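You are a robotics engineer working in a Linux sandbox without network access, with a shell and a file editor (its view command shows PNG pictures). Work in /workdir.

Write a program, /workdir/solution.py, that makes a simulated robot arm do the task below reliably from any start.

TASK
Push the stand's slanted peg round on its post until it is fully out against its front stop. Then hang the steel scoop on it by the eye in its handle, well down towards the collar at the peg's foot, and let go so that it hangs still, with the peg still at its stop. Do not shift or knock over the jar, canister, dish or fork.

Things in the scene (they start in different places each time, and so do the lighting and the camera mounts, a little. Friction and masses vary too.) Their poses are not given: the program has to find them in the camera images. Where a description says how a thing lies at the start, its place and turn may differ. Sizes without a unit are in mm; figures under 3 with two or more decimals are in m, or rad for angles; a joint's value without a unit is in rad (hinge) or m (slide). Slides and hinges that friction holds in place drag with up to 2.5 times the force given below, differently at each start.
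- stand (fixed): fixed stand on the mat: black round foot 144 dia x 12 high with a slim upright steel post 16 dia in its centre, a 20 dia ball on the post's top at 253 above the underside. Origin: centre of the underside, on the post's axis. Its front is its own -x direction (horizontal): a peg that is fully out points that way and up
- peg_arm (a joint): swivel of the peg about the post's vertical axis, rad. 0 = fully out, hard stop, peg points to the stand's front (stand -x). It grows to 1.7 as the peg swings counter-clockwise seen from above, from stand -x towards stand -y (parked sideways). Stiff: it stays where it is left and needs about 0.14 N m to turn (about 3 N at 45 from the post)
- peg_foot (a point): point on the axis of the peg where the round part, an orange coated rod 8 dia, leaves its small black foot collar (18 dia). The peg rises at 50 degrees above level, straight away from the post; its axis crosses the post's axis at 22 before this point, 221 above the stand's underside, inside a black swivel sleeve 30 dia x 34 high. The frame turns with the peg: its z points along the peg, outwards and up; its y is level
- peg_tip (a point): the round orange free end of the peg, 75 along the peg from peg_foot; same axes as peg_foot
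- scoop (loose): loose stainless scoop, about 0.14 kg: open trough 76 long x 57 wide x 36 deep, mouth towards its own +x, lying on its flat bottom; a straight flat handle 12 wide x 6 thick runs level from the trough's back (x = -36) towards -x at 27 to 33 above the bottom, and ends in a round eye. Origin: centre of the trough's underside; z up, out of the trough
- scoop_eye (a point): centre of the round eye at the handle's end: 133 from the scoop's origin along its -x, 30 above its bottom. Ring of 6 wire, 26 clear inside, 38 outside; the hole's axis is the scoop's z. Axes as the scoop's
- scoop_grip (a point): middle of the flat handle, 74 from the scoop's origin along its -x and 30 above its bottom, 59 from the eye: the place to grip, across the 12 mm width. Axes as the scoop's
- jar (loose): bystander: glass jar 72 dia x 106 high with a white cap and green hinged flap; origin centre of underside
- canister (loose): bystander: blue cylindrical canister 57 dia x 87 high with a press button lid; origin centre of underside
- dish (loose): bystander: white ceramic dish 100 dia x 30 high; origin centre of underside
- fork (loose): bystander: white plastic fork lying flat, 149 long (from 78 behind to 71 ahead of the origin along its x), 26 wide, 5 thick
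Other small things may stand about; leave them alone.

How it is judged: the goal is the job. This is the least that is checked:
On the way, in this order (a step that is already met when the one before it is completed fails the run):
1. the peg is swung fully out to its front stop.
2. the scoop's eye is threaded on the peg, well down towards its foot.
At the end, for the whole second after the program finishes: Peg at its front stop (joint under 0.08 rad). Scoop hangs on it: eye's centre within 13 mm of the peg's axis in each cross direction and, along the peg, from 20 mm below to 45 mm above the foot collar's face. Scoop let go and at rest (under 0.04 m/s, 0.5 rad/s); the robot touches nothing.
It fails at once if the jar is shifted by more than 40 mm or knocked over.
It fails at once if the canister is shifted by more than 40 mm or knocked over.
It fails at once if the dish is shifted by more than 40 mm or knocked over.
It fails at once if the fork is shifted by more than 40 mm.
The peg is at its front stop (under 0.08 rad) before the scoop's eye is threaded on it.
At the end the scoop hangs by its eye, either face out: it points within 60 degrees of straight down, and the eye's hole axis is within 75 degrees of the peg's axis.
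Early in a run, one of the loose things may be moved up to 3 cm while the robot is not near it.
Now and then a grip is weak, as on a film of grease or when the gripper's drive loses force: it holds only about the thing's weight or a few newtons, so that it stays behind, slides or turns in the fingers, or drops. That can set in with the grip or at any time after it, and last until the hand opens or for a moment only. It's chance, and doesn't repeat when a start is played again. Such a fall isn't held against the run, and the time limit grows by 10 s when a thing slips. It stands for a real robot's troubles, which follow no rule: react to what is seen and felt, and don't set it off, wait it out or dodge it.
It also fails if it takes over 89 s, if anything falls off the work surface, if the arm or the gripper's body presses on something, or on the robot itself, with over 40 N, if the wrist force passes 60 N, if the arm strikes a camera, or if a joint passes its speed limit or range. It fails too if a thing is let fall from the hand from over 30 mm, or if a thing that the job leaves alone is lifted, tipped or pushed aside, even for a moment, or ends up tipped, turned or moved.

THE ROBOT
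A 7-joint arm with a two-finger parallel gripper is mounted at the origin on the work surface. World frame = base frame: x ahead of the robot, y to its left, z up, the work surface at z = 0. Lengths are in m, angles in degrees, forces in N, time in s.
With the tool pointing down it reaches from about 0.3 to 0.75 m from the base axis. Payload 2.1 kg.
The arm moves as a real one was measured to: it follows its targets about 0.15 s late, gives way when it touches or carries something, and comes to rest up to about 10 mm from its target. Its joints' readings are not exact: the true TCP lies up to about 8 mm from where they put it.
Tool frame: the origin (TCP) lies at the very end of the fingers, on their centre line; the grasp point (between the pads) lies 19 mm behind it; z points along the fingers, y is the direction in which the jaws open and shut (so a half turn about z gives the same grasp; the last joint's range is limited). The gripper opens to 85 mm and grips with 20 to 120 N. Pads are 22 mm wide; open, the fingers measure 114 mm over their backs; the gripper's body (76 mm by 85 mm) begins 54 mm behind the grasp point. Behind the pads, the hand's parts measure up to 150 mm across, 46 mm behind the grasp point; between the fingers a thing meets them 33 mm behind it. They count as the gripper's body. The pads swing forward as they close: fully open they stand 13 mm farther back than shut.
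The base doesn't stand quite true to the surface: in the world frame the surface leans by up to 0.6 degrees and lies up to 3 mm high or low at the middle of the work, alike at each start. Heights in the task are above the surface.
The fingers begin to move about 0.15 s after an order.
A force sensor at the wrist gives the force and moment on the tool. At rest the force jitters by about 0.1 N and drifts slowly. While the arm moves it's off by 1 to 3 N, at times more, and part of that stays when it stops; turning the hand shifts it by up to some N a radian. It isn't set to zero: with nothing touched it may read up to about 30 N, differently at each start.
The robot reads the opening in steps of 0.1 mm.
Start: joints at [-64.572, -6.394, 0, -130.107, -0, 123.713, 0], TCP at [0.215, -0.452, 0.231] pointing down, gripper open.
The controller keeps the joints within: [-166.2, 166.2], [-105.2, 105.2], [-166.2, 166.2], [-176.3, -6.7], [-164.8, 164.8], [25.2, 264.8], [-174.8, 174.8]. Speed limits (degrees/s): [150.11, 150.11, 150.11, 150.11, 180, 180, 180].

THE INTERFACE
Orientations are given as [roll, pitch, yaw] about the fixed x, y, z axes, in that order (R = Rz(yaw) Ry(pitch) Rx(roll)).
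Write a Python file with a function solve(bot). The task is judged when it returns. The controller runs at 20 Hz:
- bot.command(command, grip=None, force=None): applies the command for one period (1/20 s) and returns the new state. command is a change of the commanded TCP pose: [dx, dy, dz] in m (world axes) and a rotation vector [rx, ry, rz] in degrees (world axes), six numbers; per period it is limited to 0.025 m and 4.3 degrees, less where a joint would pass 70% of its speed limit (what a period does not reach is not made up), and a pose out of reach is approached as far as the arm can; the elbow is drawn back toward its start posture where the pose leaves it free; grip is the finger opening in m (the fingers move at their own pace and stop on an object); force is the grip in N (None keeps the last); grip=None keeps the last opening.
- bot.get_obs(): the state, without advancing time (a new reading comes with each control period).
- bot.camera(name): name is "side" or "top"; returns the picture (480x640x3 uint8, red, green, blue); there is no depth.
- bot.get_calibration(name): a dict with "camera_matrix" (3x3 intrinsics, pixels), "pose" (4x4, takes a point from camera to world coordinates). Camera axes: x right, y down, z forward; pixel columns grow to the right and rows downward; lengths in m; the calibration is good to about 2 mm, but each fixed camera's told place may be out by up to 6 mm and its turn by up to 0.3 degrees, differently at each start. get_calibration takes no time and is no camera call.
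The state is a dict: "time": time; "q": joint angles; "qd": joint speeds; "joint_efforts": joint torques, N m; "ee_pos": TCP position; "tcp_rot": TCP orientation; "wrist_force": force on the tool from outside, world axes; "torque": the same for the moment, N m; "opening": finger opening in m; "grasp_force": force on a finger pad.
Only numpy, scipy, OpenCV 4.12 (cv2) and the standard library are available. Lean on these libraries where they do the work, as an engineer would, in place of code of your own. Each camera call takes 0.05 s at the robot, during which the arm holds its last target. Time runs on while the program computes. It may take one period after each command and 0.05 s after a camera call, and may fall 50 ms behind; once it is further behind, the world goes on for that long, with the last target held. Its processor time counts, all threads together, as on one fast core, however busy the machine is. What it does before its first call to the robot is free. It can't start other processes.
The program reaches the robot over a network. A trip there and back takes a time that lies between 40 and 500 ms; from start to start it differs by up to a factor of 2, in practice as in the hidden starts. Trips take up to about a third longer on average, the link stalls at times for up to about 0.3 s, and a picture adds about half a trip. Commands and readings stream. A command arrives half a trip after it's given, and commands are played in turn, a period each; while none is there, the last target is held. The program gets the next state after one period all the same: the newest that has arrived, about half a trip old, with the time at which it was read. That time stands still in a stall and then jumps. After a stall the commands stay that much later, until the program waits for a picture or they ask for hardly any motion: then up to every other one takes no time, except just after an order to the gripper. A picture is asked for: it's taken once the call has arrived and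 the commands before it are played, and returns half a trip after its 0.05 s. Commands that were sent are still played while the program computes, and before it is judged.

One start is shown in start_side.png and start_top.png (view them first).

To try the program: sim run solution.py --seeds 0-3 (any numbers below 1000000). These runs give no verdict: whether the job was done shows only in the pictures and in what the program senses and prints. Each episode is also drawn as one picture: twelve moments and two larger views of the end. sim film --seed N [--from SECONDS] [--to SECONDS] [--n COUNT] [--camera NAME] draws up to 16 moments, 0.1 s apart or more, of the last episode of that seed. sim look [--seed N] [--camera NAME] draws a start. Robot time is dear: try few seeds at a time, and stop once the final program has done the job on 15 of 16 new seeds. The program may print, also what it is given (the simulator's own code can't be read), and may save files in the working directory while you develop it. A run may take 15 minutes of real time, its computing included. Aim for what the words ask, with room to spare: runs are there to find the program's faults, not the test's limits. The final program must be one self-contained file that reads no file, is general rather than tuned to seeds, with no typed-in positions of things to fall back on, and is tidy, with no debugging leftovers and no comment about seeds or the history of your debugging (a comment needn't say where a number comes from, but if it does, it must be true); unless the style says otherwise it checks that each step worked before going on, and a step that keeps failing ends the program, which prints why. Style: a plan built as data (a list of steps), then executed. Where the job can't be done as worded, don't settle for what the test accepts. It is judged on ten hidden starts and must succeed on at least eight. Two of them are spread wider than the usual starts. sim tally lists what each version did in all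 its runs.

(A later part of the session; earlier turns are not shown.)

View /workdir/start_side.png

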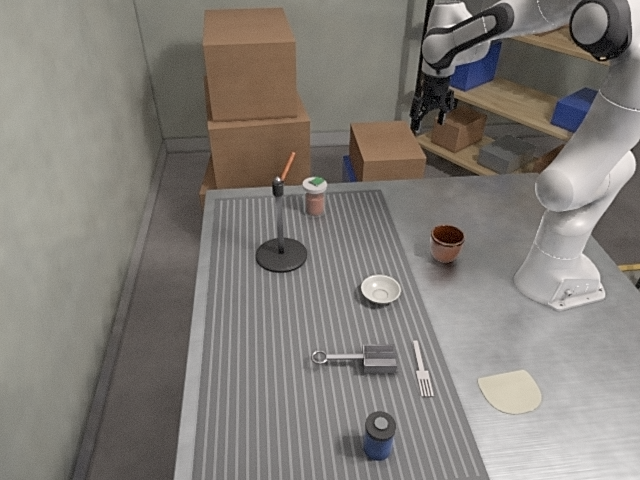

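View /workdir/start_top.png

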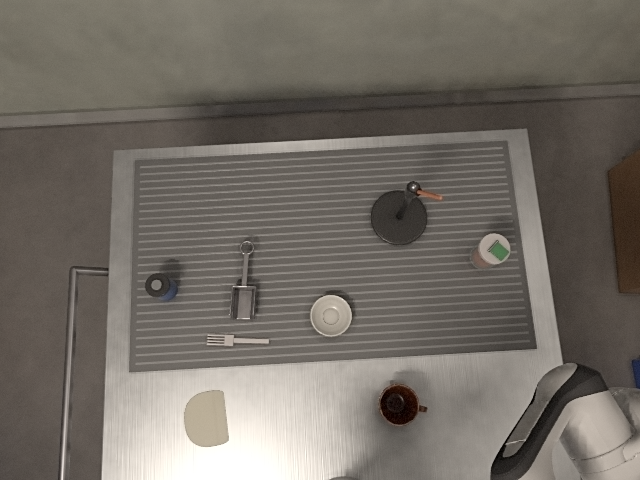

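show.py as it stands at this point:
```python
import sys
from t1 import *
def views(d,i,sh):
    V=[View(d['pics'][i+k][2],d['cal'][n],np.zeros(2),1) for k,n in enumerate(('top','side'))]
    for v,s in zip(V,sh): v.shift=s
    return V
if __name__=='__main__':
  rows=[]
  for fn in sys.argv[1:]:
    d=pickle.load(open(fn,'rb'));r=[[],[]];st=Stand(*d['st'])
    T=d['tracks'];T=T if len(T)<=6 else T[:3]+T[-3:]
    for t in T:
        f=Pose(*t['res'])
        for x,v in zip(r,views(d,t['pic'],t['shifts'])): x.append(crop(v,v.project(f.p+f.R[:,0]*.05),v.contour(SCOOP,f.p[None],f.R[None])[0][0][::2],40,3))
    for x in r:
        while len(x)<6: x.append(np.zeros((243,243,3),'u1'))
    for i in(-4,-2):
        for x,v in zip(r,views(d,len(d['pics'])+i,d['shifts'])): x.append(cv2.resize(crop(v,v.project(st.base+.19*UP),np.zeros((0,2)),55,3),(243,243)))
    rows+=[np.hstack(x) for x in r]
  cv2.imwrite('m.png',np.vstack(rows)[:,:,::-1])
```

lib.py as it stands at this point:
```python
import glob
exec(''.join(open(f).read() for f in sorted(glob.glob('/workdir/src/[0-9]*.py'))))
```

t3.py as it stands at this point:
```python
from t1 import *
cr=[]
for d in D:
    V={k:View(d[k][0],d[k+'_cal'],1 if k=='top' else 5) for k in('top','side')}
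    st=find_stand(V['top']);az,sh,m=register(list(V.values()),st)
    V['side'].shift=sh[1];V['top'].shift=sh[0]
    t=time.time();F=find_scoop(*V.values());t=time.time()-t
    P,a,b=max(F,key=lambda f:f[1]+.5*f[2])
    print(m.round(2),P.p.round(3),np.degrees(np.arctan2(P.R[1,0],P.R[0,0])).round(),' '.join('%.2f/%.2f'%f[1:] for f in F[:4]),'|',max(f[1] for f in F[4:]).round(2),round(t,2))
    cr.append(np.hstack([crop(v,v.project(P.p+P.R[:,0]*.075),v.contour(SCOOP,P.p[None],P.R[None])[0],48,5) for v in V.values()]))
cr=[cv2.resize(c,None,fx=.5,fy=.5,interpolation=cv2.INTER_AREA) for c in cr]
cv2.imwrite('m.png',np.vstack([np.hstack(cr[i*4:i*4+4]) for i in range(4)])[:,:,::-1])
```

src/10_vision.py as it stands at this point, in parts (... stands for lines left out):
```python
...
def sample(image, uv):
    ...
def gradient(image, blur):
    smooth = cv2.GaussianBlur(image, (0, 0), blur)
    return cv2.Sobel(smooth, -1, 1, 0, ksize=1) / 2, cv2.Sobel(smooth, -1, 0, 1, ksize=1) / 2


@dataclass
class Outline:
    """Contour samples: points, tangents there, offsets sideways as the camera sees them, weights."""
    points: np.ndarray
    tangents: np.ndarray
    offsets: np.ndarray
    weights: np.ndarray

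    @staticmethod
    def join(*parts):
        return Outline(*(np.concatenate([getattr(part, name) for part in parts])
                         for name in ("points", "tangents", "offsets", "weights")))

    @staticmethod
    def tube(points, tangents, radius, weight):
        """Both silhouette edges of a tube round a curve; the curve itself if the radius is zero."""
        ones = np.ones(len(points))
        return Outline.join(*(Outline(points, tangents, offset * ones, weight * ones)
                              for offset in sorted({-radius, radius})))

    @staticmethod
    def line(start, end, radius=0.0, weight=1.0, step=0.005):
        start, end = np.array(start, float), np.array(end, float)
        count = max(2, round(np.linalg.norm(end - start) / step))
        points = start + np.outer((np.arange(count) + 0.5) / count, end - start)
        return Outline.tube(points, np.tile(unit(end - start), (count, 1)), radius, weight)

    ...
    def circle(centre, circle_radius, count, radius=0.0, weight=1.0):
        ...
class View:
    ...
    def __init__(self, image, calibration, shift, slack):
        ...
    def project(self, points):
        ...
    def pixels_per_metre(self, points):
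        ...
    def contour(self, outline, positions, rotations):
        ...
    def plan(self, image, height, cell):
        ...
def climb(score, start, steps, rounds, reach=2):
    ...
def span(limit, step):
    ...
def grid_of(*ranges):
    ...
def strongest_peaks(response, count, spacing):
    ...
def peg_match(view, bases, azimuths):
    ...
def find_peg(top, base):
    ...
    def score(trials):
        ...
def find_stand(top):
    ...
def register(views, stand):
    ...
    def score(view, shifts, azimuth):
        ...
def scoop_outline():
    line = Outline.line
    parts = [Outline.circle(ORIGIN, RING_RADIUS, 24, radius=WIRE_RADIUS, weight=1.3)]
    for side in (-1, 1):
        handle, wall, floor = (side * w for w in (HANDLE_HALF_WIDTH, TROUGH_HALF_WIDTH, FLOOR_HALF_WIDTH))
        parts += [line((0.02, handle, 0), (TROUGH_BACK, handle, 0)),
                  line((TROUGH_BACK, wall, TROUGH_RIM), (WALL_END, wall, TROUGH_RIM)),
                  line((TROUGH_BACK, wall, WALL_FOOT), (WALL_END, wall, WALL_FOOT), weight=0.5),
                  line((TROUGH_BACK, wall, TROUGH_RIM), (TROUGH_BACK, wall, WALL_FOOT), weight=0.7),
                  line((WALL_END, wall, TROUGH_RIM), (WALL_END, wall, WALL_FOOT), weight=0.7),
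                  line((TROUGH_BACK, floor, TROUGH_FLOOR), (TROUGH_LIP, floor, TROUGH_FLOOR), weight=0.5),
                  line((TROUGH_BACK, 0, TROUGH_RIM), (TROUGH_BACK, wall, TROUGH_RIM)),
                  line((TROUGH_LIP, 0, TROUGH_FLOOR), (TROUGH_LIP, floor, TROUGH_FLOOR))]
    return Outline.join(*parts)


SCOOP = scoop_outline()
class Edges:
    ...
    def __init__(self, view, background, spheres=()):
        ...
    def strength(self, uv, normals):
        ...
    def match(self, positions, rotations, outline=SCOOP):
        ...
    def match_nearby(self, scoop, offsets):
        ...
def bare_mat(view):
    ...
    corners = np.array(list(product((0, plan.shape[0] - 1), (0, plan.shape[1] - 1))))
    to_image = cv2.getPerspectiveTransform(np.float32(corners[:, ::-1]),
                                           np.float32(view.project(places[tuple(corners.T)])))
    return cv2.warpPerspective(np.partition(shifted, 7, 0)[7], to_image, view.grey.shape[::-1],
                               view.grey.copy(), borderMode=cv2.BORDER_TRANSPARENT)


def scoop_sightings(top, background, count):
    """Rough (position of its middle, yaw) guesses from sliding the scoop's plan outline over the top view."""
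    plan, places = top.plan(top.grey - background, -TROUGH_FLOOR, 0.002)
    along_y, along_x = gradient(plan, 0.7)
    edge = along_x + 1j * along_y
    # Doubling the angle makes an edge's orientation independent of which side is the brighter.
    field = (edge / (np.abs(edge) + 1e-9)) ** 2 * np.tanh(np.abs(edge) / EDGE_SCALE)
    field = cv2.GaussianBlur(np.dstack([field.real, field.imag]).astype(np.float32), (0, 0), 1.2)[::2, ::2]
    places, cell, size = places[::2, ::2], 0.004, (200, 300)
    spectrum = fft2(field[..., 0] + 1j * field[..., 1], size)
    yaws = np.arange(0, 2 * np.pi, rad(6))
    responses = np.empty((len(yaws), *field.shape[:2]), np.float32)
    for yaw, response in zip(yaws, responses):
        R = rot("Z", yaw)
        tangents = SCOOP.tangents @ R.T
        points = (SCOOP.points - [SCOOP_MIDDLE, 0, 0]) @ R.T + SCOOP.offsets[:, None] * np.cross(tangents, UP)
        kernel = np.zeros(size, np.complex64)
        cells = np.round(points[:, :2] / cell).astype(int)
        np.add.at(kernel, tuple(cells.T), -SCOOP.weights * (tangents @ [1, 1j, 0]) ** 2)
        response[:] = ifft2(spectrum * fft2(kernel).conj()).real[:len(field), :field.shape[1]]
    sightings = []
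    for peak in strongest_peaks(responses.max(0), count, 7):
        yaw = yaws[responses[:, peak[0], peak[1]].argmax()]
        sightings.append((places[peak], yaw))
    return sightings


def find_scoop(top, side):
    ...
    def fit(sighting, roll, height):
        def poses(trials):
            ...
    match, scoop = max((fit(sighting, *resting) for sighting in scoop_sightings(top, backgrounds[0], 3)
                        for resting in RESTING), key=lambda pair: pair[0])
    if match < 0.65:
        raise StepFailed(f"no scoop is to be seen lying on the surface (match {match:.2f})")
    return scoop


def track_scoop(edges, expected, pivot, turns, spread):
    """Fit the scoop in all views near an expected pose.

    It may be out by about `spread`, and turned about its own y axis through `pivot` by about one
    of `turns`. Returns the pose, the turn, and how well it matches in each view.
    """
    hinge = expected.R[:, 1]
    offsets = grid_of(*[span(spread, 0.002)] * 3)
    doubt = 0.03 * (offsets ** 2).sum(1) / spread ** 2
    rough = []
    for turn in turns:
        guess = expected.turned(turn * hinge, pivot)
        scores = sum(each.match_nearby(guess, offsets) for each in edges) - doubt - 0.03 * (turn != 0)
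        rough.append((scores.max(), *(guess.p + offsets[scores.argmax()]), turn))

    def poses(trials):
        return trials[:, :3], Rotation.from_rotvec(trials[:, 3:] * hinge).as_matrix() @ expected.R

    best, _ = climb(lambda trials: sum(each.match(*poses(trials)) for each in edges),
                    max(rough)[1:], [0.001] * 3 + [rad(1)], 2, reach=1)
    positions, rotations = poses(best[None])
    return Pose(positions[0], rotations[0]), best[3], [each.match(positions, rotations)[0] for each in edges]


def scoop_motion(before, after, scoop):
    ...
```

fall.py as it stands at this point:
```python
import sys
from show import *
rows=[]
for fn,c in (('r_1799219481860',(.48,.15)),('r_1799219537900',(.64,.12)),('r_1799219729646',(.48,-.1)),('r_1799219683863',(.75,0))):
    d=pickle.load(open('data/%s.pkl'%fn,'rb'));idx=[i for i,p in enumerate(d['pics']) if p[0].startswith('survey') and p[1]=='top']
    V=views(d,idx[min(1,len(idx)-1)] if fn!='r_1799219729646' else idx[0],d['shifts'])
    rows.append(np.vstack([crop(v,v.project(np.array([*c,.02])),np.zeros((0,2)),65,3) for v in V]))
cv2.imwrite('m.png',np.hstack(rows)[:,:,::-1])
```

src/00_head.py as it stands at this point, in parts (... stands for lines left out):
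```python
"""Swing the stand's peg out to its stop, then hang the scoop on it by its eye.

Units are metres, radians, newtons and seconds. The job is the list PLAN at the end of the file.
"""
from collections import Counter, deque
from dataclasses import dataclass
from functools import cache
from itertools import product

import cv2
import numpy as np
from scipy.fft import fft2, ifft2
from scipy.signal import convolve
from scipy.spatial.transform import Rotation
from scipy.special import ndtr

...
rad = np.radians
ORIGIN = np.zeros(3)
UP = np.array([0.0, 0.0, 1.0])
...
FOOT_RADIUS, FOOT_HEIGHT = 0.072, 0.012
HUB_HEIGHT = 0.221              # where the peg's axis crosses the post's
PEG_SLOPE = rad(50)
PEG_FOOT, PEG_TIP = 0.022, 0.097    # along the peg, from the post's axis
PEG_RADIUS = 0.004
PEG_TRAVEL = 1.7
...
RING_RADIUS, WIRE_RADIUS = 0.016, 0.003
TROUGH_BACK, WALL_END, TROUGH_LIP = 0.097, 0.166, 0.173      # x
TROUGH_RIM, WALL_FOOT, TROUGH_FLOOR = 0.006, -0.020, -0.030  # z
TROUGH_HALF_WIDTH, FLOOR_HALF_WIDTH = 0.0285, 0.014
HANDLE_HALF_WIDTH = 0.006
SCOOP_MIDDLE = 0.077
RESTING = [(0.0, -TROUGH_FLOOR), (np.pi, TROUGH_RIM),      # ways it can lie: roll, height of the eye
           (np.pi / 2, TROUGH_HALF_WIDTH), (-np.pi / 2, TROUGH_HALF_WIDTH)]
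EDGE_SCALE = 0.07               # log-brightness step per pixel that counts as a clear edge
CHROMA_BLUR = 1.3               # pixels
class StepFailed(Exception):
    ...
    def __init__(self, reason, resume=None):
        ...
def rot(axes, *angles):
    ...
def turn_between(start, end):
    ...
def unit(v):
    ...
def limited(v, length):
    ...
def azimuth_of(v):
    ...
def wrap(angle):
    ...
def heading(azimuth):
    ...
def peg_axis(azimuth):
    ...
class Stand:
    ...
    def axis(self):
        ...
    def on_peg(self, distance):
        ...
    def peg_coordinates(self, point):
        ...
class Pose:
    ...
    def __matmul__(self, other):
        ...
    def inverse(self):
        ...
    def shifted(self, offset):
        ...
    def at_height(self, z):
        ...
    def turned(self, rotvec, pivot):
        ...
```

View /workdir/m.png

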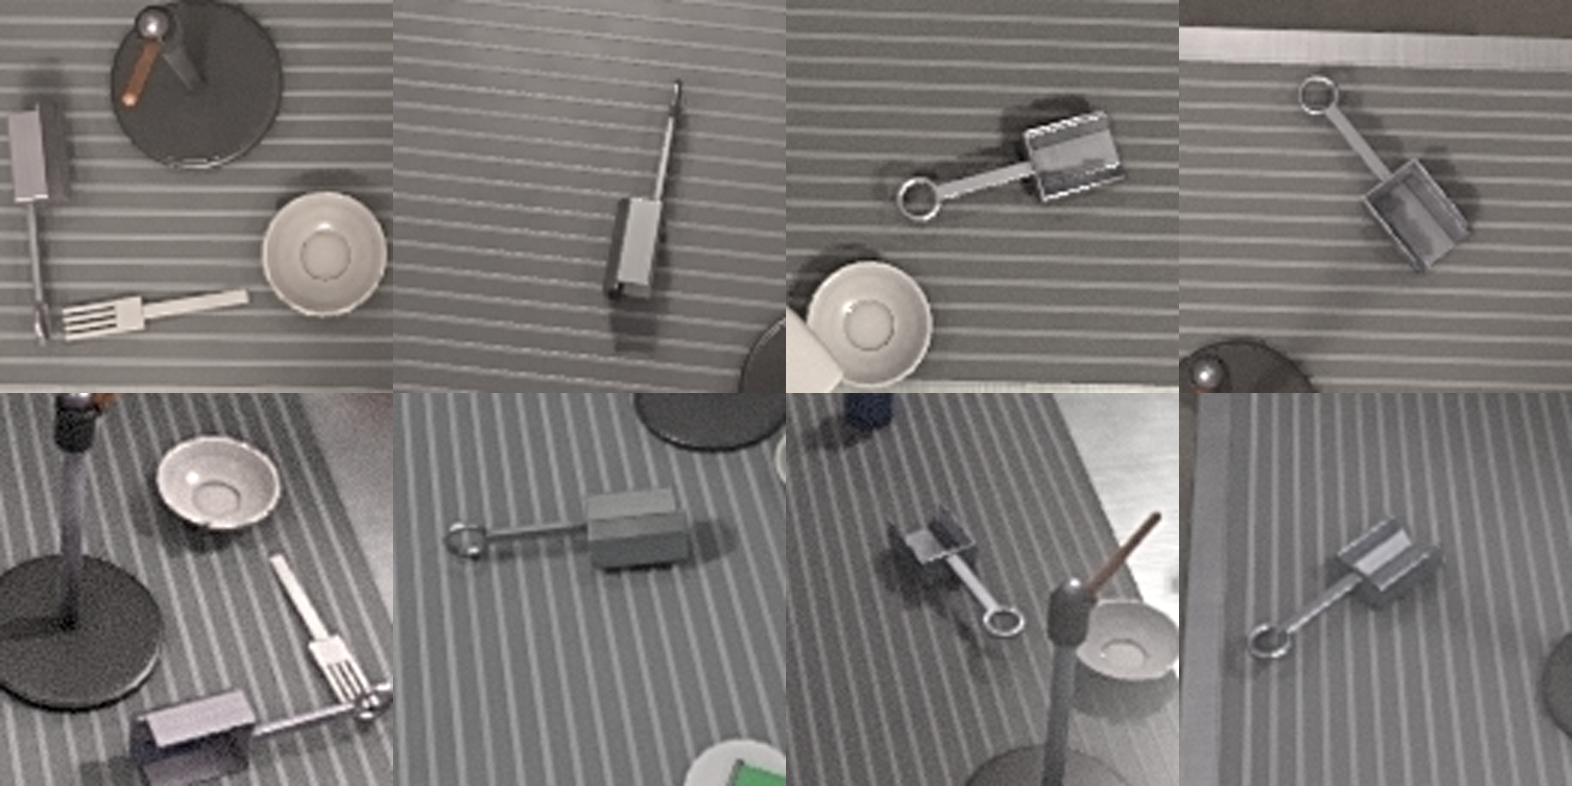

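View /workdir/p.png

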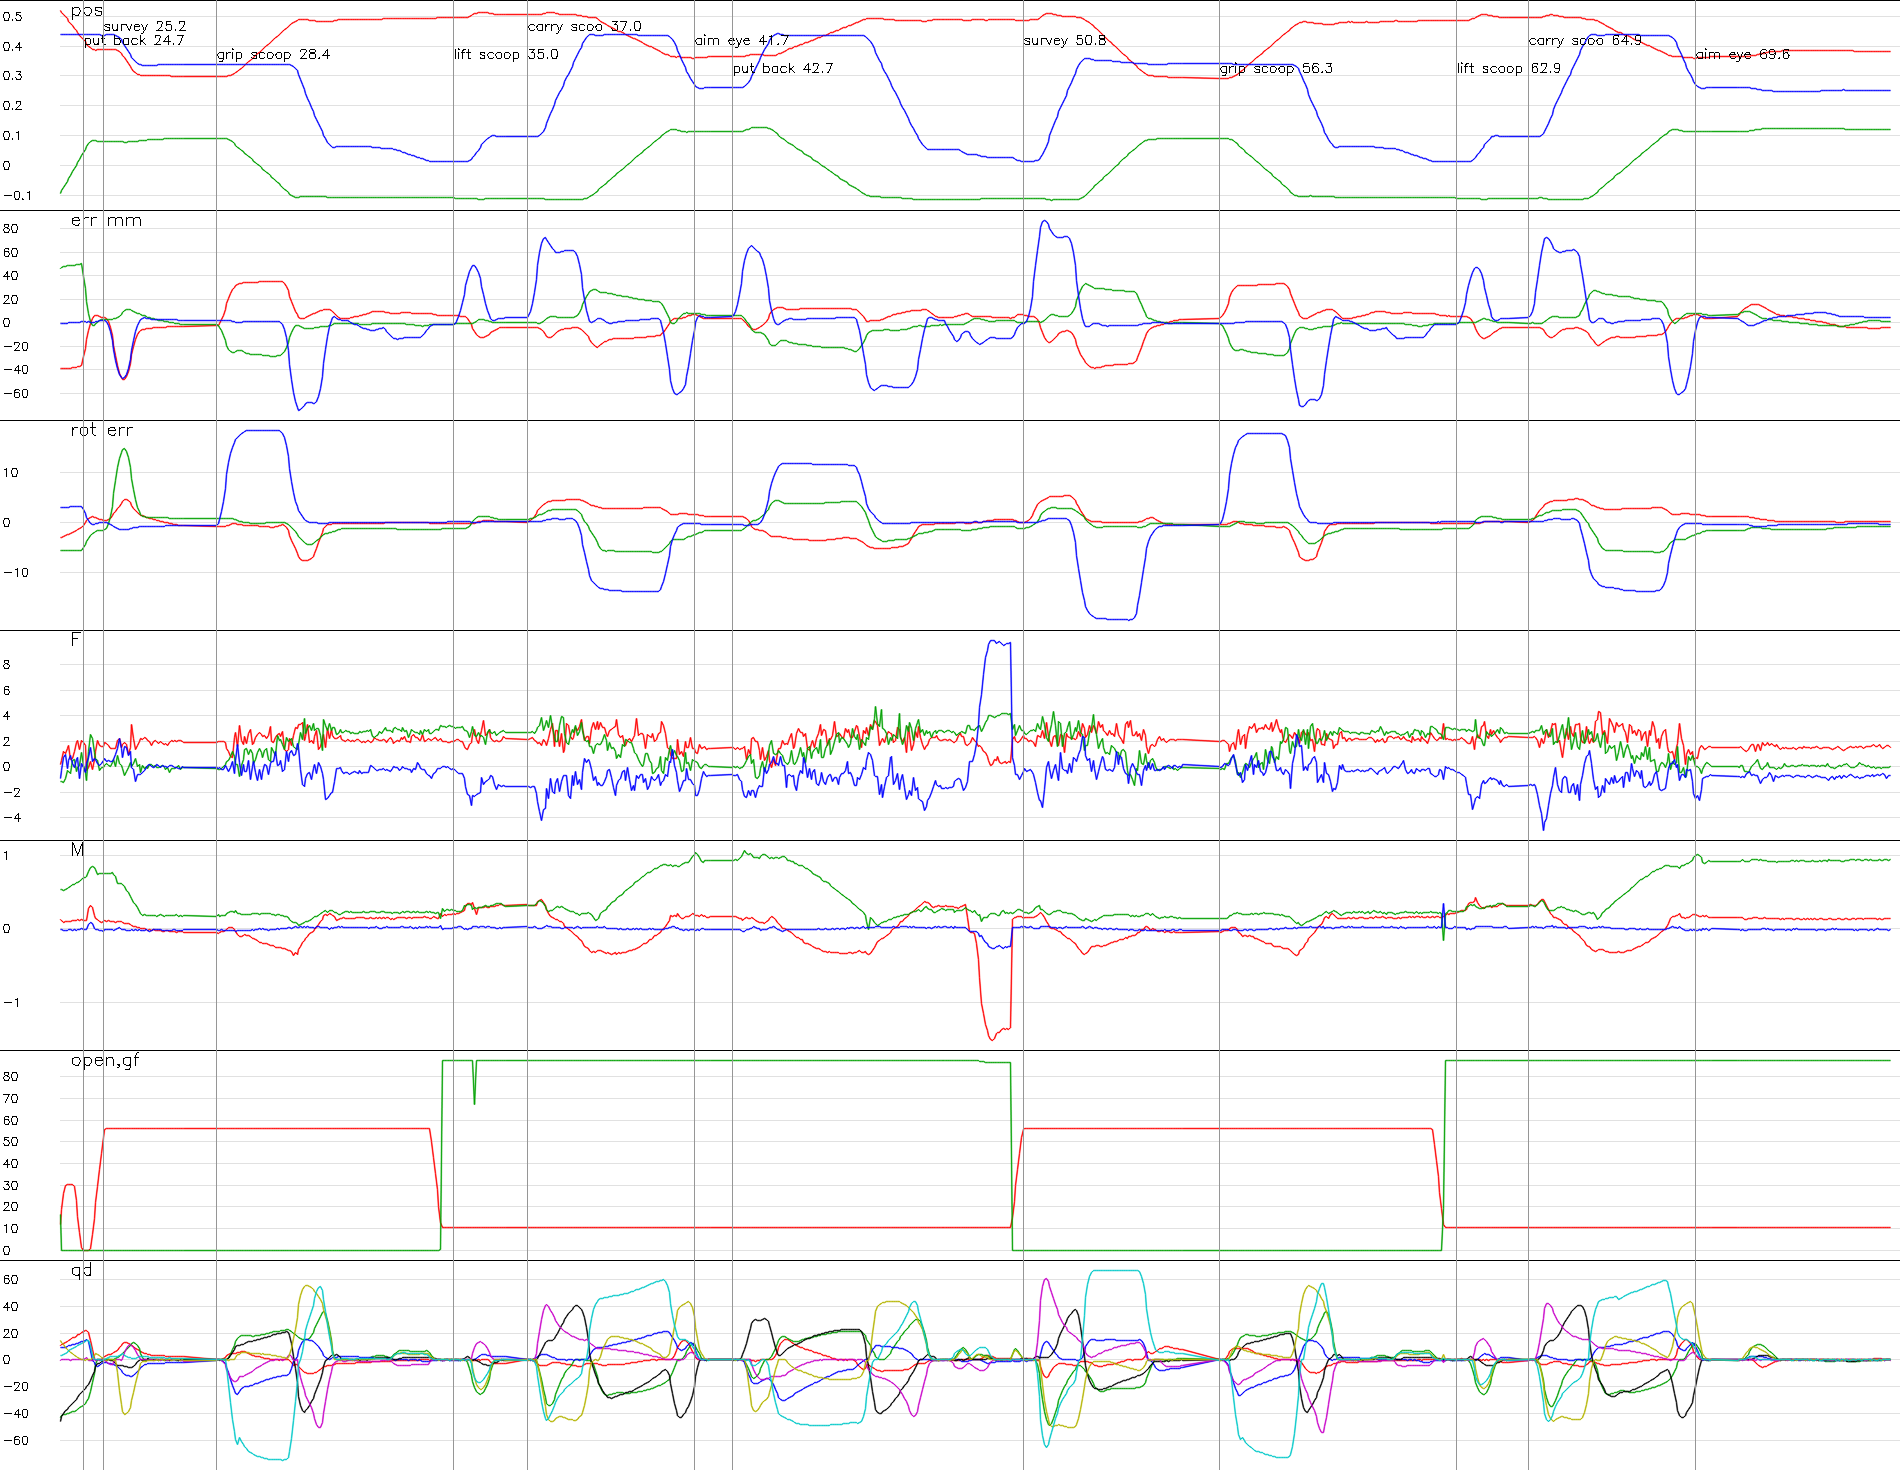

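```bash
cd /workdir; cat > ed.py <<'E'
def sub(fn,*pairs):
    s=open(fn).read()
    for a,b in pairs:
        if isinstance(a,tuple):
            i=s.index(a[0]);j=s.index(a[1],i);s=s[:i]+b+s[j:]
        else:
            assert a in s,a
            s=s.replace(a,b)
    open(fn,'w').write(s)
E
python - <<'E'
from ed import sub
sub('src/10_vision.py',
("        parts += [line((0.02, handle, 0), (TROUGH_BACK, handle, 0)),\n","        parts += [line((0.02, handle, WIRE_RADIUS), (TROUGH_BACK, handle, WIRE_RADIUS), weight=0.5, step=0.005),\n                  line((0.02, handle, -WIRE_RADIUS), (TROUGH_BACK, handle, -WIRE_RADIUS), weight=0.5),\n".replace(", step=0.005","")),
(("def scoop_sightings","def track_scoop"),'''def scoop_sightings(top, background, roll, count):
    """Rough guesses (its middle, its yaw) from sliding the rolled scoop's outline over the top view."""
    plan, places = top.plan(top.grey - background, -TROUGH_FLOOR, 0.002)
    along_y, along_x = gradient(plan, 0.7)
    edge = along_x + 1j * along_y
    # Doubling the angle makes an edge's orientation independent of which side is the brighter.
    field = (edge / (np.abs(edge) + 1e-9)) ** 2 * np.tanh(np.abs(edge) / EDGE_SCALE)
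    field = cv2.GaussianBlur(np.dstack([field.real, field.imag]).astype(np.float32), (0, 0), 1.2)[::2, ::2]
    places, cell, size = places[::2, ::2], 0.004, (200, 300)
    spectrum = fft2(field[..., 0] + 1j * field[..., 1], size)
    yaws = np.arange(0, 2 * np.pi, rad(6))
    responses = np.empty((len(yaws), *field.shape[:2]), np.float32)
    for yaw, response in zip(yaws, responses):
        R = rot("ZX", yaw, roll)
        tangents = SCOOP.tangents @ R.T
        points = (SCOOP.points - [SCOOP_MIDDLE, 0, 0]) @ R.T + SCOOP.offsets[:, None] * unit(np.cross(tangents, UP))
        kernel = np.zeros(size, np.complex64)
        cells = np.round(points[:, :2] / cell).astype(int)
        np.add.at(kernel, tuple(cells.T), -SCOOP.weights * (tangents @ [1, 1j, 0]) ** 2)
        response[:] = ifft2(spectrum * fft2(kernel).conj()).real[:len(field), :field.shape[1]]
    return [(places[peak], yaws[responses[:, peak[0], peak[1]].argmax()])
            for peak in strongest_peaks(responses.max(0), count, 7)]


def find_scoop(top, side):
    """Pose of the scoop lying on the surface: upright, overturned or on either side."""
    backgrounds = [bare_mat(view) for view in (top, side)]
    from_top, from_side = (Edges(view, background) for view, background in zip((top, side), backgrounds))
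    nearby = grid_of(span(0.006, 0.002), span(0.006, 0.002)) @ side.R[:, :2].T

    def fit(sighting, roll, height):
        def poses(trials):
            middles = np.column_stack([trials[:, :2], np.full(len(trials), height)])
            return (middles - SCOOP_MIDDLE * heading(trials[:, 2]),
                    Rotation.from_euler("Z", trials[:, 2:]).as_matrix() @ rot("X", roll))
        middle, yaw = sighting
        middle = top.origin + (middle - top.origin) * (height - top.origin[2]) / (middle[2] - top.origin[2])
        trials = [*middle[:2], yaw] + grid_of(span(0.004, 0.002), span(0.004, 0.002), span(rad(3), rad(3)))
        best, match = climb(lambda trials: from_top.match(*poses(trials)),
                            trials[from_top.match(*poses(trials)).argmax()], [0.001, 0.001, rad(1)], 2, reach=1)
        scoop = Pose(*(batch[0] for batch in poses(best[None])))
        return match + 0.7 * from_side.match_nearby(scoop, nearby).max(), scoop

    fits = []
    for roll, height in RESTING:
        fits += [fit(sighting, roll, height) for sighting in scoop_sightings(top, backgrounds[0], roll, 3)]
    if DEBUG: print(np.round([f[0] for f in fits],2).reshape(4,3).tolist())
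    match, scoop = max(fits, key=lambda pair: pair[0])
    if match < 0.5:
        raise StepFailed(f"no scoop is to be seen lying on the surface (match {match:.2f})")
    return scoop


'''))
E
cat > t3.py <<'E'
from show import *
import lib;lib.DEBUG=1
S=[]
for d in D:
    V=[View(d[k][0],d[k+'_cal'],np.zeros(2),1 if k=='top' else 5) for k in('top','side')]
    st=find_stand(V[0]);az,sh,m=register(V,st)
    for v,s in zip(V,sh): v.shift=s
    S.append(V)
for fn in ('r_1799219481860','r_1799219537900','r_1799219729646','r_1799219683863'):
    d=pickle.load(open('data/%s.pkl'%fn,'rb'));idx=[i for i,p in enumerate(d['pics']) if p[0].startswith('survey') and p[1]=='top']
    S+=[views(d,i,d['shifts']) for i in idx[:2]]
d=pickle.load(open('data/r_1799219196705.pkl','rb'));S.append(views(d,len(d['pics'])-2,d['shifts']))
cr=[]
for V in S:
    t=time.process_time()
    try:P=find_scoop(*V)
    except StepFailed as e: print(e);continue
    print('      ',P.p.round(3),Rotation.from_matrix(P.R).as_euler('ZYX',degrees=True).round(),round(time.process_time()-t,2))
    cr.append(np.hstack([crop(v,v.project(P.p+P.R[:,0]*.075),v.contour(SCOOP,P.p[None],P.R[None])[0],52,4) for v in V]))
cr=cr[16:24];cr+=[cr[0]*0]*(8-len(cr))
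cv2.imwrite('m.png',np.vstack([np.hstack(cr[i*2:i*2+2]) for i in range(4)])[:,:,::-1])
E
python t3.py
```

View /workdir/m.png

```text
[[0.82, 0.3, 0.3], [0.68, 0.34, 0.33], [0.3, 0.33, 0.3], [0.22, 0.23, 0.22]]
       [0.718 0.08  0.03 ] [172.   0.   0.] 1.52
[[0.92, 0.02, 0.06], [0.84, -0.03, 0.02], [-0.04, -0.04, -0.03], [0.16, 0.14, -0.03]]
       [ 0.709 -0.193  0.03 ] [-166.    0.    0.] 1.73
[[0.82, 0.61, 0.01], [0.75, 0.58, -0.01], [0.04, 0.05, 0.05], [0.01, 0.05, 0.08]]
       [ 0.652 -0.093  0.03 ] [169.   0.   0.] 1.76
[[0.84, 0.36, 0.38], [0.66, 0.37, 0.4], [0.04, 0.03, 0.01], [0.04, 0.0, -0.0]]
       [0.693 0.026 0.03 ] [142.   0.   0.] 1.08
[[0.86, 0.59, 0.43], [0.78, 0.59, 0.37], [0.44, 0.49, 0.36], [0.5, 0.39, 0.43]]
       [ 0.659 -0.011  0.03 ] [158.   0.   0.] 0.77
[[0.81, 0.4, 0.52], [0.69, 0.4, 0.46], [0.48, 0.54, 0.05], [0.51, 0.15, 0.46]]
       [ 0.659 -0.092  0.03 ] [168.   0.   0.] 0.9
[[0.85, 0.5, 0.39], [0.67, 0.5, 0.36], [0.48, 0.45, 0.24], [0.49, 0.51, 0.24]]
       [ 0.702 -0.18   0.03 ] [-178.    0.    0.] 1.0
[[0.89, 0.4, 0.49], [0.76, 0.45, 0.35], [0.54, 0.48, 0.05], [0.5, 0.5, 0.56]]
       [0.723 0.126 0.03 ] [178.   0.   0.] 1.26
[[0.98, 0.05, 0.03], [0.78, 0.01, 0.04], [0.17, 0.15, -0.01], [0.16, -0.01, 0.09]]
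       [0.703 0.229 0.03 ] [-153.    0.    0.] 1.43
[[0.82, 0.06, 0.11], [0.7, -0.02, 0.07], [0.18, 0.11, -0.04], [0.17, 0.11, -0.02]]
       [ 0.667 -0.287  0.03 ] [158.   0.   0.] 1.61
[[0.79, 0.48, 0.42], [0.73, 0.5, 0.52], [0.45, 0.43, 0.52], [0.44, 0.42, 0.31]]
       [ 0.662 -0.245  0.03 ] [178.   0.   0.] 1.42
[[0.82, 0.43, 0.4], [0.66, 0.39, 0.38], [0.0, 0.11, 0.04], [0.18, 0.16, -0.01]]
       [ 0.664 -0.259  0.03 ] [140.   0.   0.] 1.6
[[1.03, 0.35, 0.45], [0.78, 0.4, 0.35], [0.35, 0.31, 0.3], [0.28, 0.29, 0.32]]
       [0.603 0.19  0.03 ] [149.   0.   0.] 1.76
[[0.95, 0.47, 0.47], [0.78, 0.42, 0.39], [0.15, 0.17, 0.16], [0.18, 0.17, 0.11]]
       [0.689 0.019 0.03 ] [160.   0.   0.] 1.46
[[0.92, 0.34, 0.37], [0.71, 0.35, 0.32], [0.31, 0.24, 0.2], [0.25, 0.3, 0.27]]
       [0.64 0.28 0.03] [-153.    0.    0.] 1.63
[[1.0, 0.55, 0.42], [0.82, 0.54, 0.35], [0.61, 0.5, 0.43], [0.7, 0.44, 0.47]]
       [ 0.654 -0.162  0.03 ] [158.   0.   0.] 1.76
[[0.4, 0.24, 0.31], [0.44, 0.25, 0.32], [0.54, 0.21, 0.21], [0.43, 0.21, 0.29]]
       [0.377 0.26  0.028] [ 5.  0. 90.] 1.62
[[0.37, 0.39, 0.32], [0.42, 0.42, 0.37], [0.21, 0.24, 0.21], [0.21, 0.22, 0.22]]
no scoop is to be seen lying on the surface (match 0.42)
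[[0.46, 0.24, 0.33], [0.51, 0.25, 0.32], [0.15, 0.12, 0.54], [0.8, 0.13, 0.57]]
       [0.73  0.056 0.028] [175.   0. -90.] 1.02
[[0.46, 0.4, 0.05], [0.5, 0.03, 0.26], [0.15, 0.1, 0.55], [0.8, 0.13, 0.13]]
       [0.731 0.056 0.028] [175.   0. -90.] 0.84
[[0.93, 0.11, 0.48], [0.74, 0.08, 0.4], [0.16, 0.12, -0.01], [0.15, 0.11, 0.01]]
       [ 0.475 -0.047  0.03 ] [-72.   0.   0.] 1.2
[[0.9, 0.5, 0.1], [0.74, 0.42, 0.07], [0.08, 0.11, -0.01], [0.15, 0.1, -0.02]]
       [ 0.468 -0.046  0.03 ] [-73.   0.   0.] 1.79
[[0.81, 0.41, 0.32], [0.69, 0.51, 0.29], [0.44, 0.41, 0.07], [0.45, 0.4, 0.31]]
       [0.835 0.05  0.03 ] [-140.    0.    0.] 1.84
[[0.28, 0.27, 0.22], [0.27, 0.27, 0.23], [0.47, 0.42, 0.41], [0.45, 0.38, 0.42]]
no scoop is to be seen lying on the surface (match 0.47)
```

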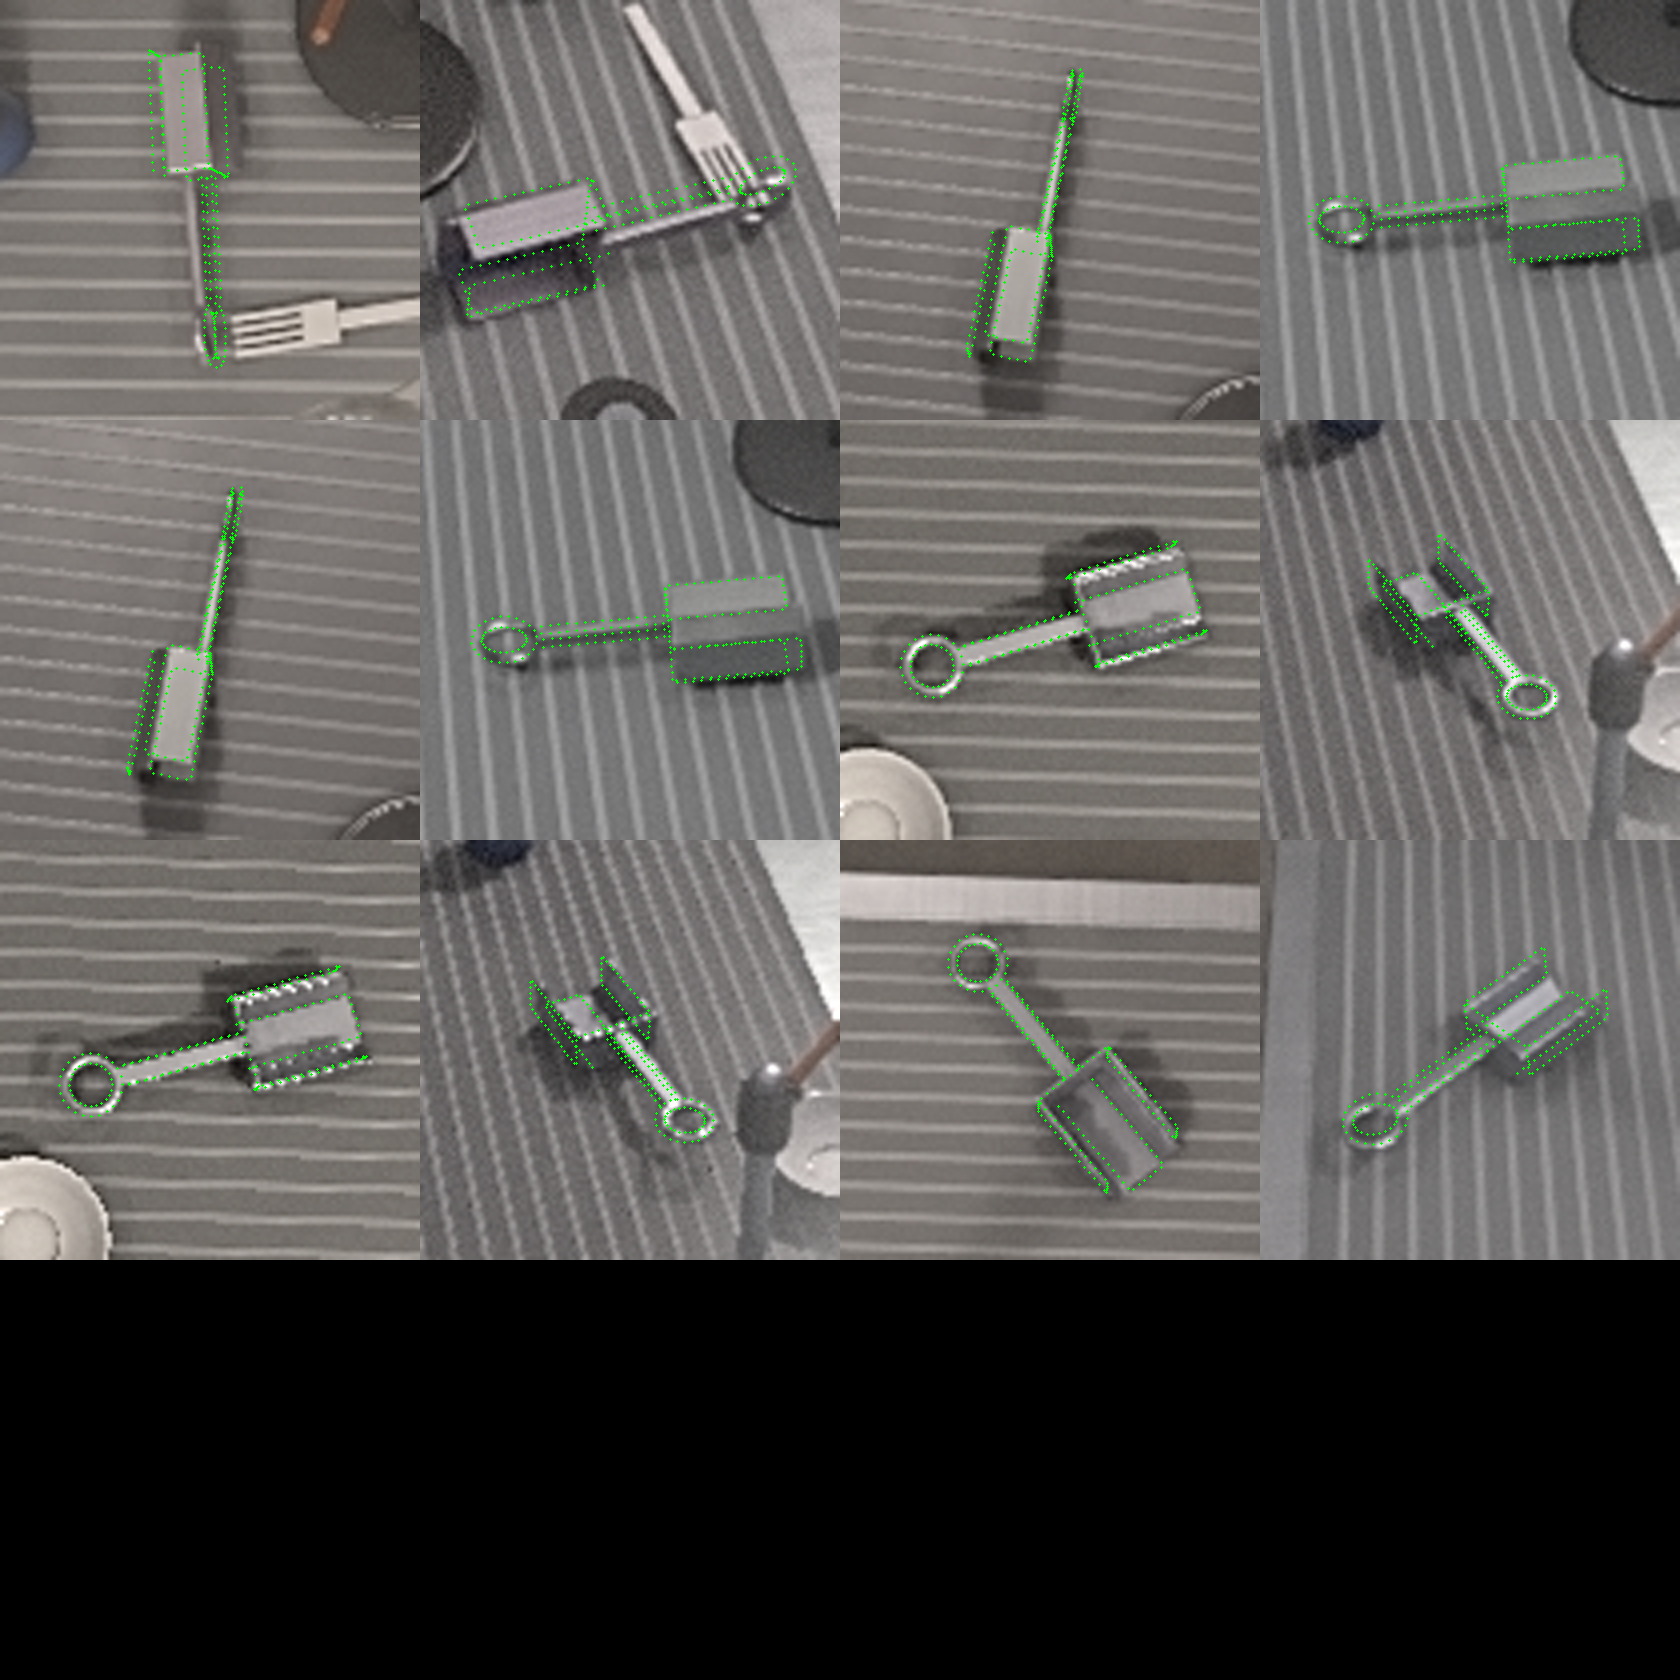

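```bash
cd /workdir; python - <<'E'
from ed import sub
sub('src/10_vision.py',
("    places, cell, size = places[::2, ::2]","    field -= cv2.blur(field, (1, 91))       # long edges, such as the table's, are not the scoop's\n    places, cell, size = places[::2, ::2]"),
(("    def fit(sighting","def track_scoop"),'''    def place(sighting, roll, height):
        """The best pose within a few pixels of a sighting."""
        middle, yaw = sighting
        middle = top.origin + (middle - top.origin) * (height - top.origin[2]) / (middle[2] - top.origin[2])
        guesses = [Pose(middle - SCOOP_MIDDLE * heading(angle), rot("ZX", angle, roll))
                   for angle in yaw + span(rad(4), rad(2))]
        matches = np.array([from_top.match_nearby(guess, around) for guess in guesses])
        guess, offset = np.unravel_index(matches.argmax(), matches.shape)
        return matches.max(), guesses[guess].shifted(around[offset])

    def refine(scoop):
        def poses(trials):
            turns = Rotation.from_euler("Z", trials[:, 2:]).as_matrix()
            half = SCOOP_MIDDLE * scoop.R[:, 0]
            return scoop.p + half + trials * [1, 1, 0] - turns @ half, turns @ scoop.R
        best, match = climb(lambda trials: from_top.match(*poses(trials)), ORIGIN, [0.001, 0.001, rad(1)], 2, reach=1)
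        fitted = Pose(*(batch[0] for batch in poses(best[None])))
        return match + 0.7 * from_side.match_nearby(fitted, nearby).max(), fitted

    fits = []
    for roll, height in RESTING:
        placed = [place(sighting, roll, height) for sighting in scoop_sightings(top, backgrounds[0], roll, 4)]
        fits.append(refine(max(placed, key=itemgetter(0))[1]))
        match, scoop = max(fits, key=itemgetter(0))
        if len(fits) == 2 and match > 0.75:     # it lies flat, no need to try its sides
            break
    if DEBUG: print(np.round([f[0] for f in fits],2))
    if match < 0.58:
        raise StepFailed(f"no scoop is to be seen lying on the surface (match {match:.2f})")
    return scoop


'''),
("    nearby = grid_of(span(0.006","    around = grid_of(span(0.01, 0.002), span(0.01, 0.002), [0.0])\n    nearby = grid_of(span(0.006"),
("key=lambda pair: pair[0]","key=itemgetter(0)"))
sub('src/00_head.py',("from itertools import product\n","from itertools import product\nfrom operator import itemgetter\n"))
E
python t3.py | paste - - 
```

View /workdir/m.png

```bash
cd /workdir; cat > ev.py <<'E'
from show import *
import lib
from multiprocessing import Pool
def one(fn):
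    d=pickle.load(open(fn,'rb'));out=[];H=[]
    T=[t for t in d['tracks'] if t['tag'] in('aim eye','thread eye')]
    if len(T)<3 or 'tcp' not in T[0]: return None
    T=T[-4:] if fn.endswith(('9646.pkl',)) else T
    for t in T[-(3 if fn.endswith('9646.pkl') else 9):]:
        V=views(d,t['pic'],t['shifts']);sp=body_spheres(t['q'])
        f,turn,m=lib.track_scoop([Edges(v,b,sp) for v,b in zip(V,t['bg'])],Pose(*t['exp']),t['pivot'],t['turns'],t['spread'])
        h=Pose(*t['tcp']).inverse()@f;H.append(np.r_[h.R.T@h.p*0+h.p*1e3,np.degrees(np.arctan2(h.R[2,0],-h.R[0,0])),sum(m)])
    H=np.array(H);return fn,H
if __name__=='__main__':
  E=[]
  for r in Pool(4).map(one,sorted(glob.glob('data/r_*.pkl'))):
    if r is None: continue
    fn,H=r;e=H[:,:4]-np.median(H[:,:4],0);E.append(e);print(fn[-10:],'maxdev',np.abs(e).max(0).round(1),'match',H[:,4].min().round(2))
  E=np.vstack(E);print('rms',np.sqrt((E**2).mean(0)).round(2),len(E))
E
python ev.py
```

```text
[0.82 0.68]	       [0.718 0.08  0.03 ] [172.   0.   0.] 1.32
[0.92 0.84]	       [ 0.709 -0.193  0.03 ] [-166.    0.    0.] 0.61
[0.77 0.75]	       [ 0.652 -0.093  0.03 ] [168.   0.   0.] 0.64
[0.84 0.7 ]	       [0.693 0.026 0.03 ] [142.   0.   0.] 0.54
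[0.86 0.78]	       [ 0.659 -0.011  0.03 ] [158.   0.   0.] 0.5
[0.81 0.7 ]	       [ 0.659 -0.092  0.03 ] [168.   0.   0.] 0.54
[0.85 0.67]	       [ 0.702 -0.18   0.03 ] [-178.    0.    0.] 0.64
[0.89 0.76]	       [0.723 0.126 0.03 ] [178.   0.   0.] 0.85
[0.98 0.78]	       [0.703 0.229 0.03 ] [-153.    0.    0.] 0.58
[0.82 0.7 ]	       [ 0.667 -0.287  0.03 ] [158.   0.   0.] 0.49
[0.79 0.73]	       [ 0.662 -0.245  0.03 ] [178.   0.   0.] 0.67
[0.82 0.66]	       [ 0.664 -0.259  0.03 ] [140.   0.   0.] 0.81
[1.03 0.75]	       [0.603 0.19  0.03 ] [148.   0.   0.] 0.63
[0.95 0.78]	       [0.689 0.019 0.03 ] [160.   0.   0.] 1.69
[0.92 0.74]	       [0.64 0.28 0.03] [-153.    0.    0.] 0.54
[1.   0.82]	       [ 0.654 -0.162  0.03 ] [158.   0.   0.] 0.49
[0.39 0.44 0.35 0.32]	no scoop is to be seen lying on the surface (match 0.44)
[0.48 0.5  0.5  0.48]	no scoop is to be seen lying on the surface (match 0.50)
[0.34 0.38 0.54 0.8 ]	       [0.73  0.056 0.028] [175.   0. -90.] 1.79
[0.46 0.51 0.55 0.8 ]	       [0.731 0.056 0.028] [175.   0. -90.] 0.95
[0.93 0.74]	       [ 0.475 -0.047  0.03 ] [-72.   0.   0.] 0.68
[0.9  0.74]	       [ 0.468 -0.046  0.03 ] [-73.   0.   0.] 0.68
[0.81 0.69]	       [0.835 0.05  0.03 ] [-140.    0.    0.] 0.62
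[0.42 0.42 0.43 0.43]	no scoop is to be seen lying on the surface (match 0.43)
```

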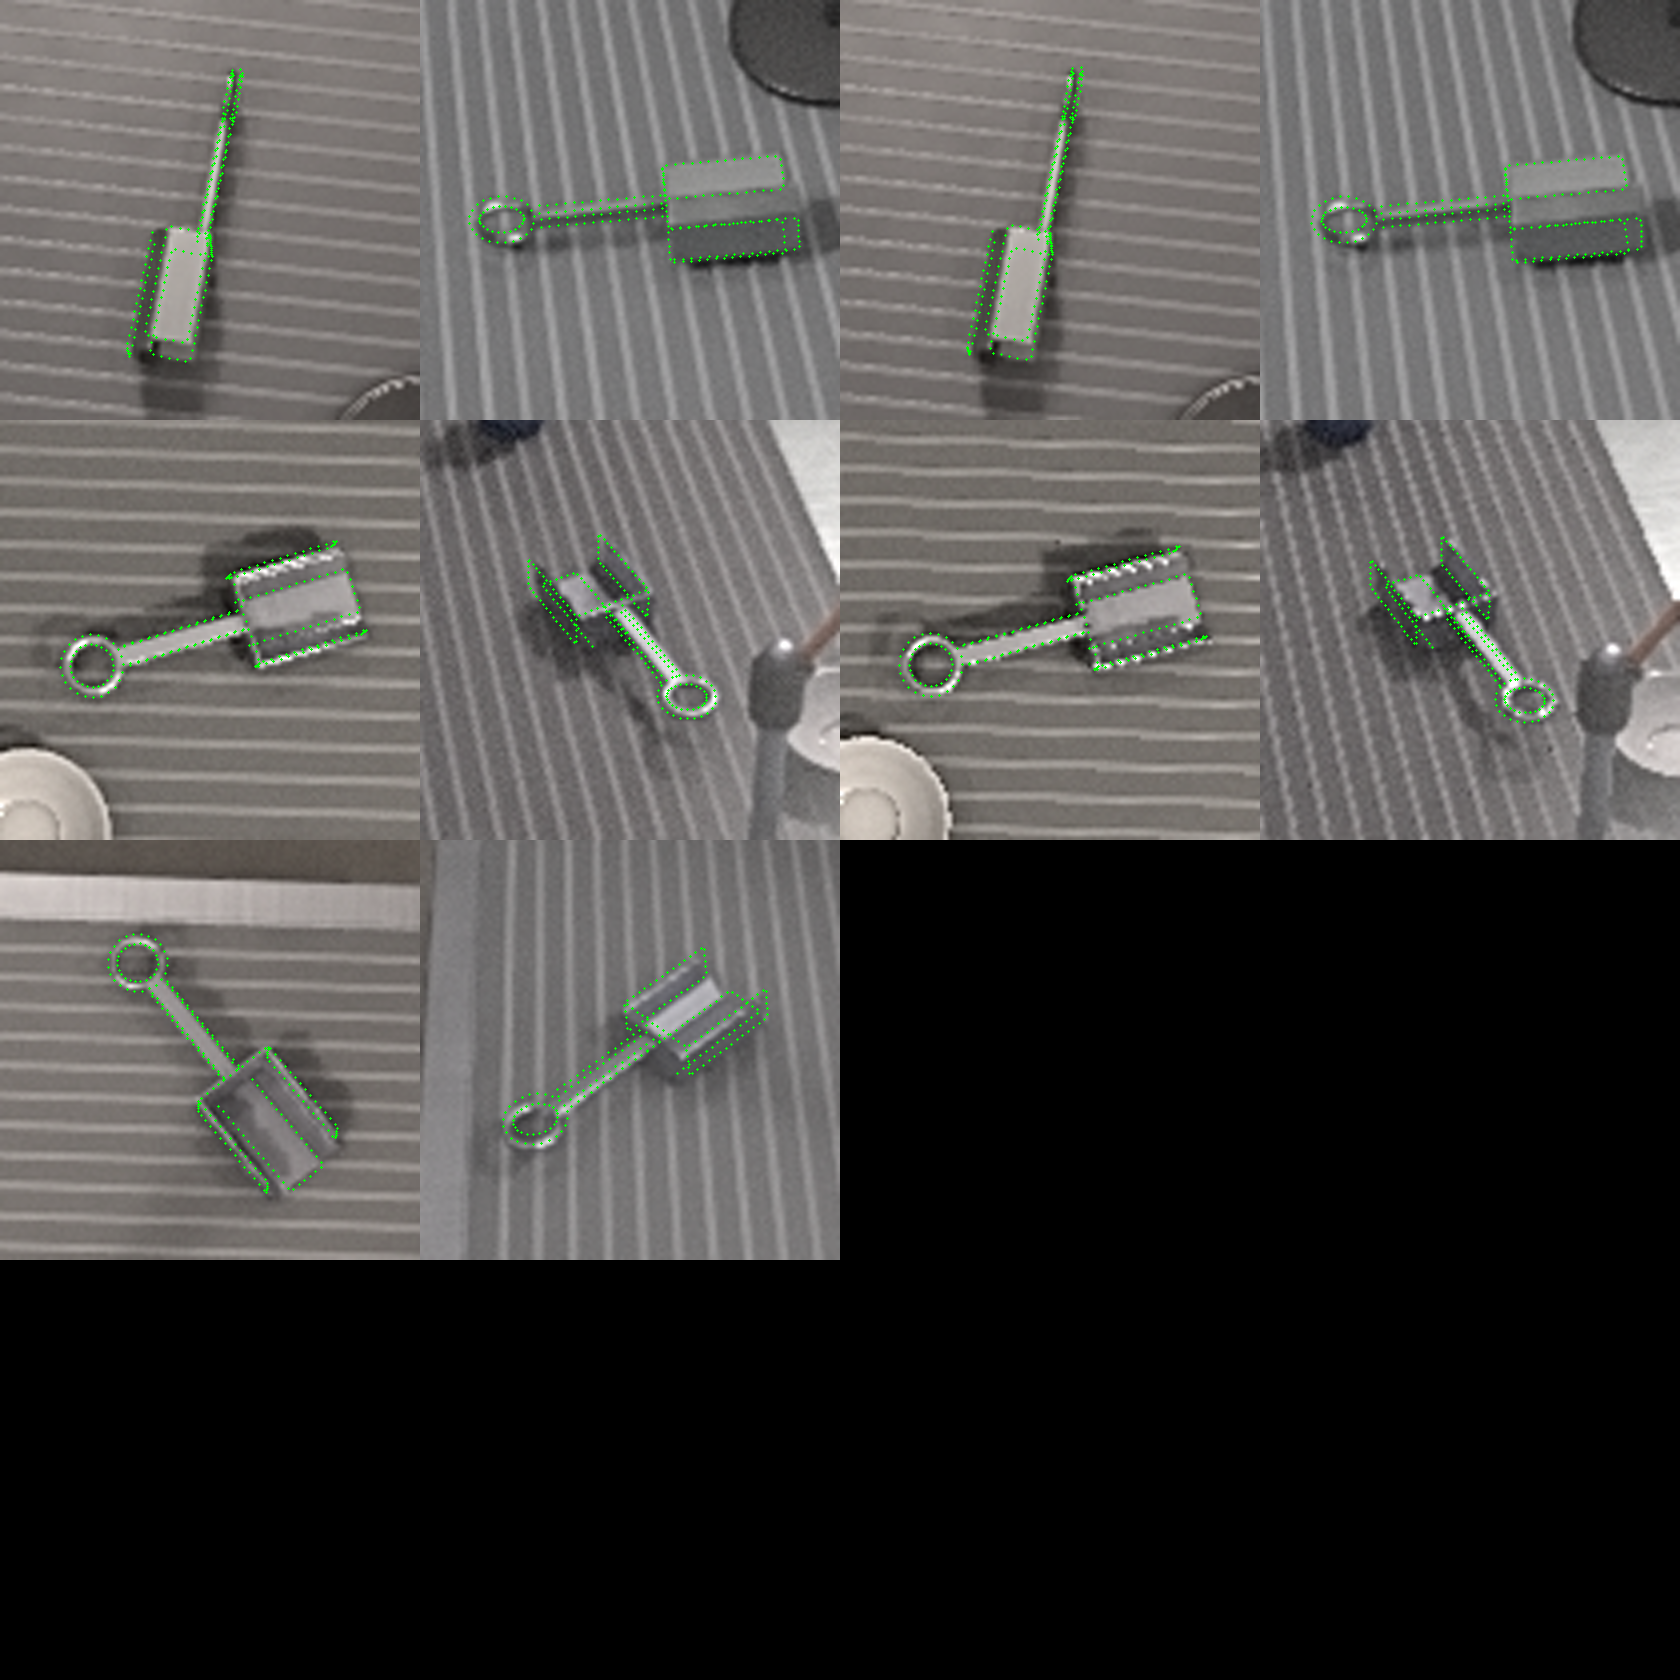

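```text
908807.pkl maxdev [3.3 1.6 5.6 2. ] match 0.33
913228.pkl maxdev [1.4 1.1 1.  0.5] match 0.29
930332.pkl maxdev [1.1 1.9 1.6 0.5] match 0.41
196705.pkl maxdev [2.2 1.3 4.6 1.5] match 0.31
200801.pkl maxdev [1.4 1.8 2.2 0.8] match 0.34
242471.pkl maxdev [1.4 0.4 2.3 1. ] match 0.34
577568.pkl maxdev [1.3 2.2 4.5 0. ] match 0.31
683863.pkl maxdev [3.8 2.1 2.2 1.7] match 0.26
729646.pkl maxdev [2.3 1.6 1.6 0. ] match 0.32
rms [1.22 0.89 1.72 0.61] 38
```

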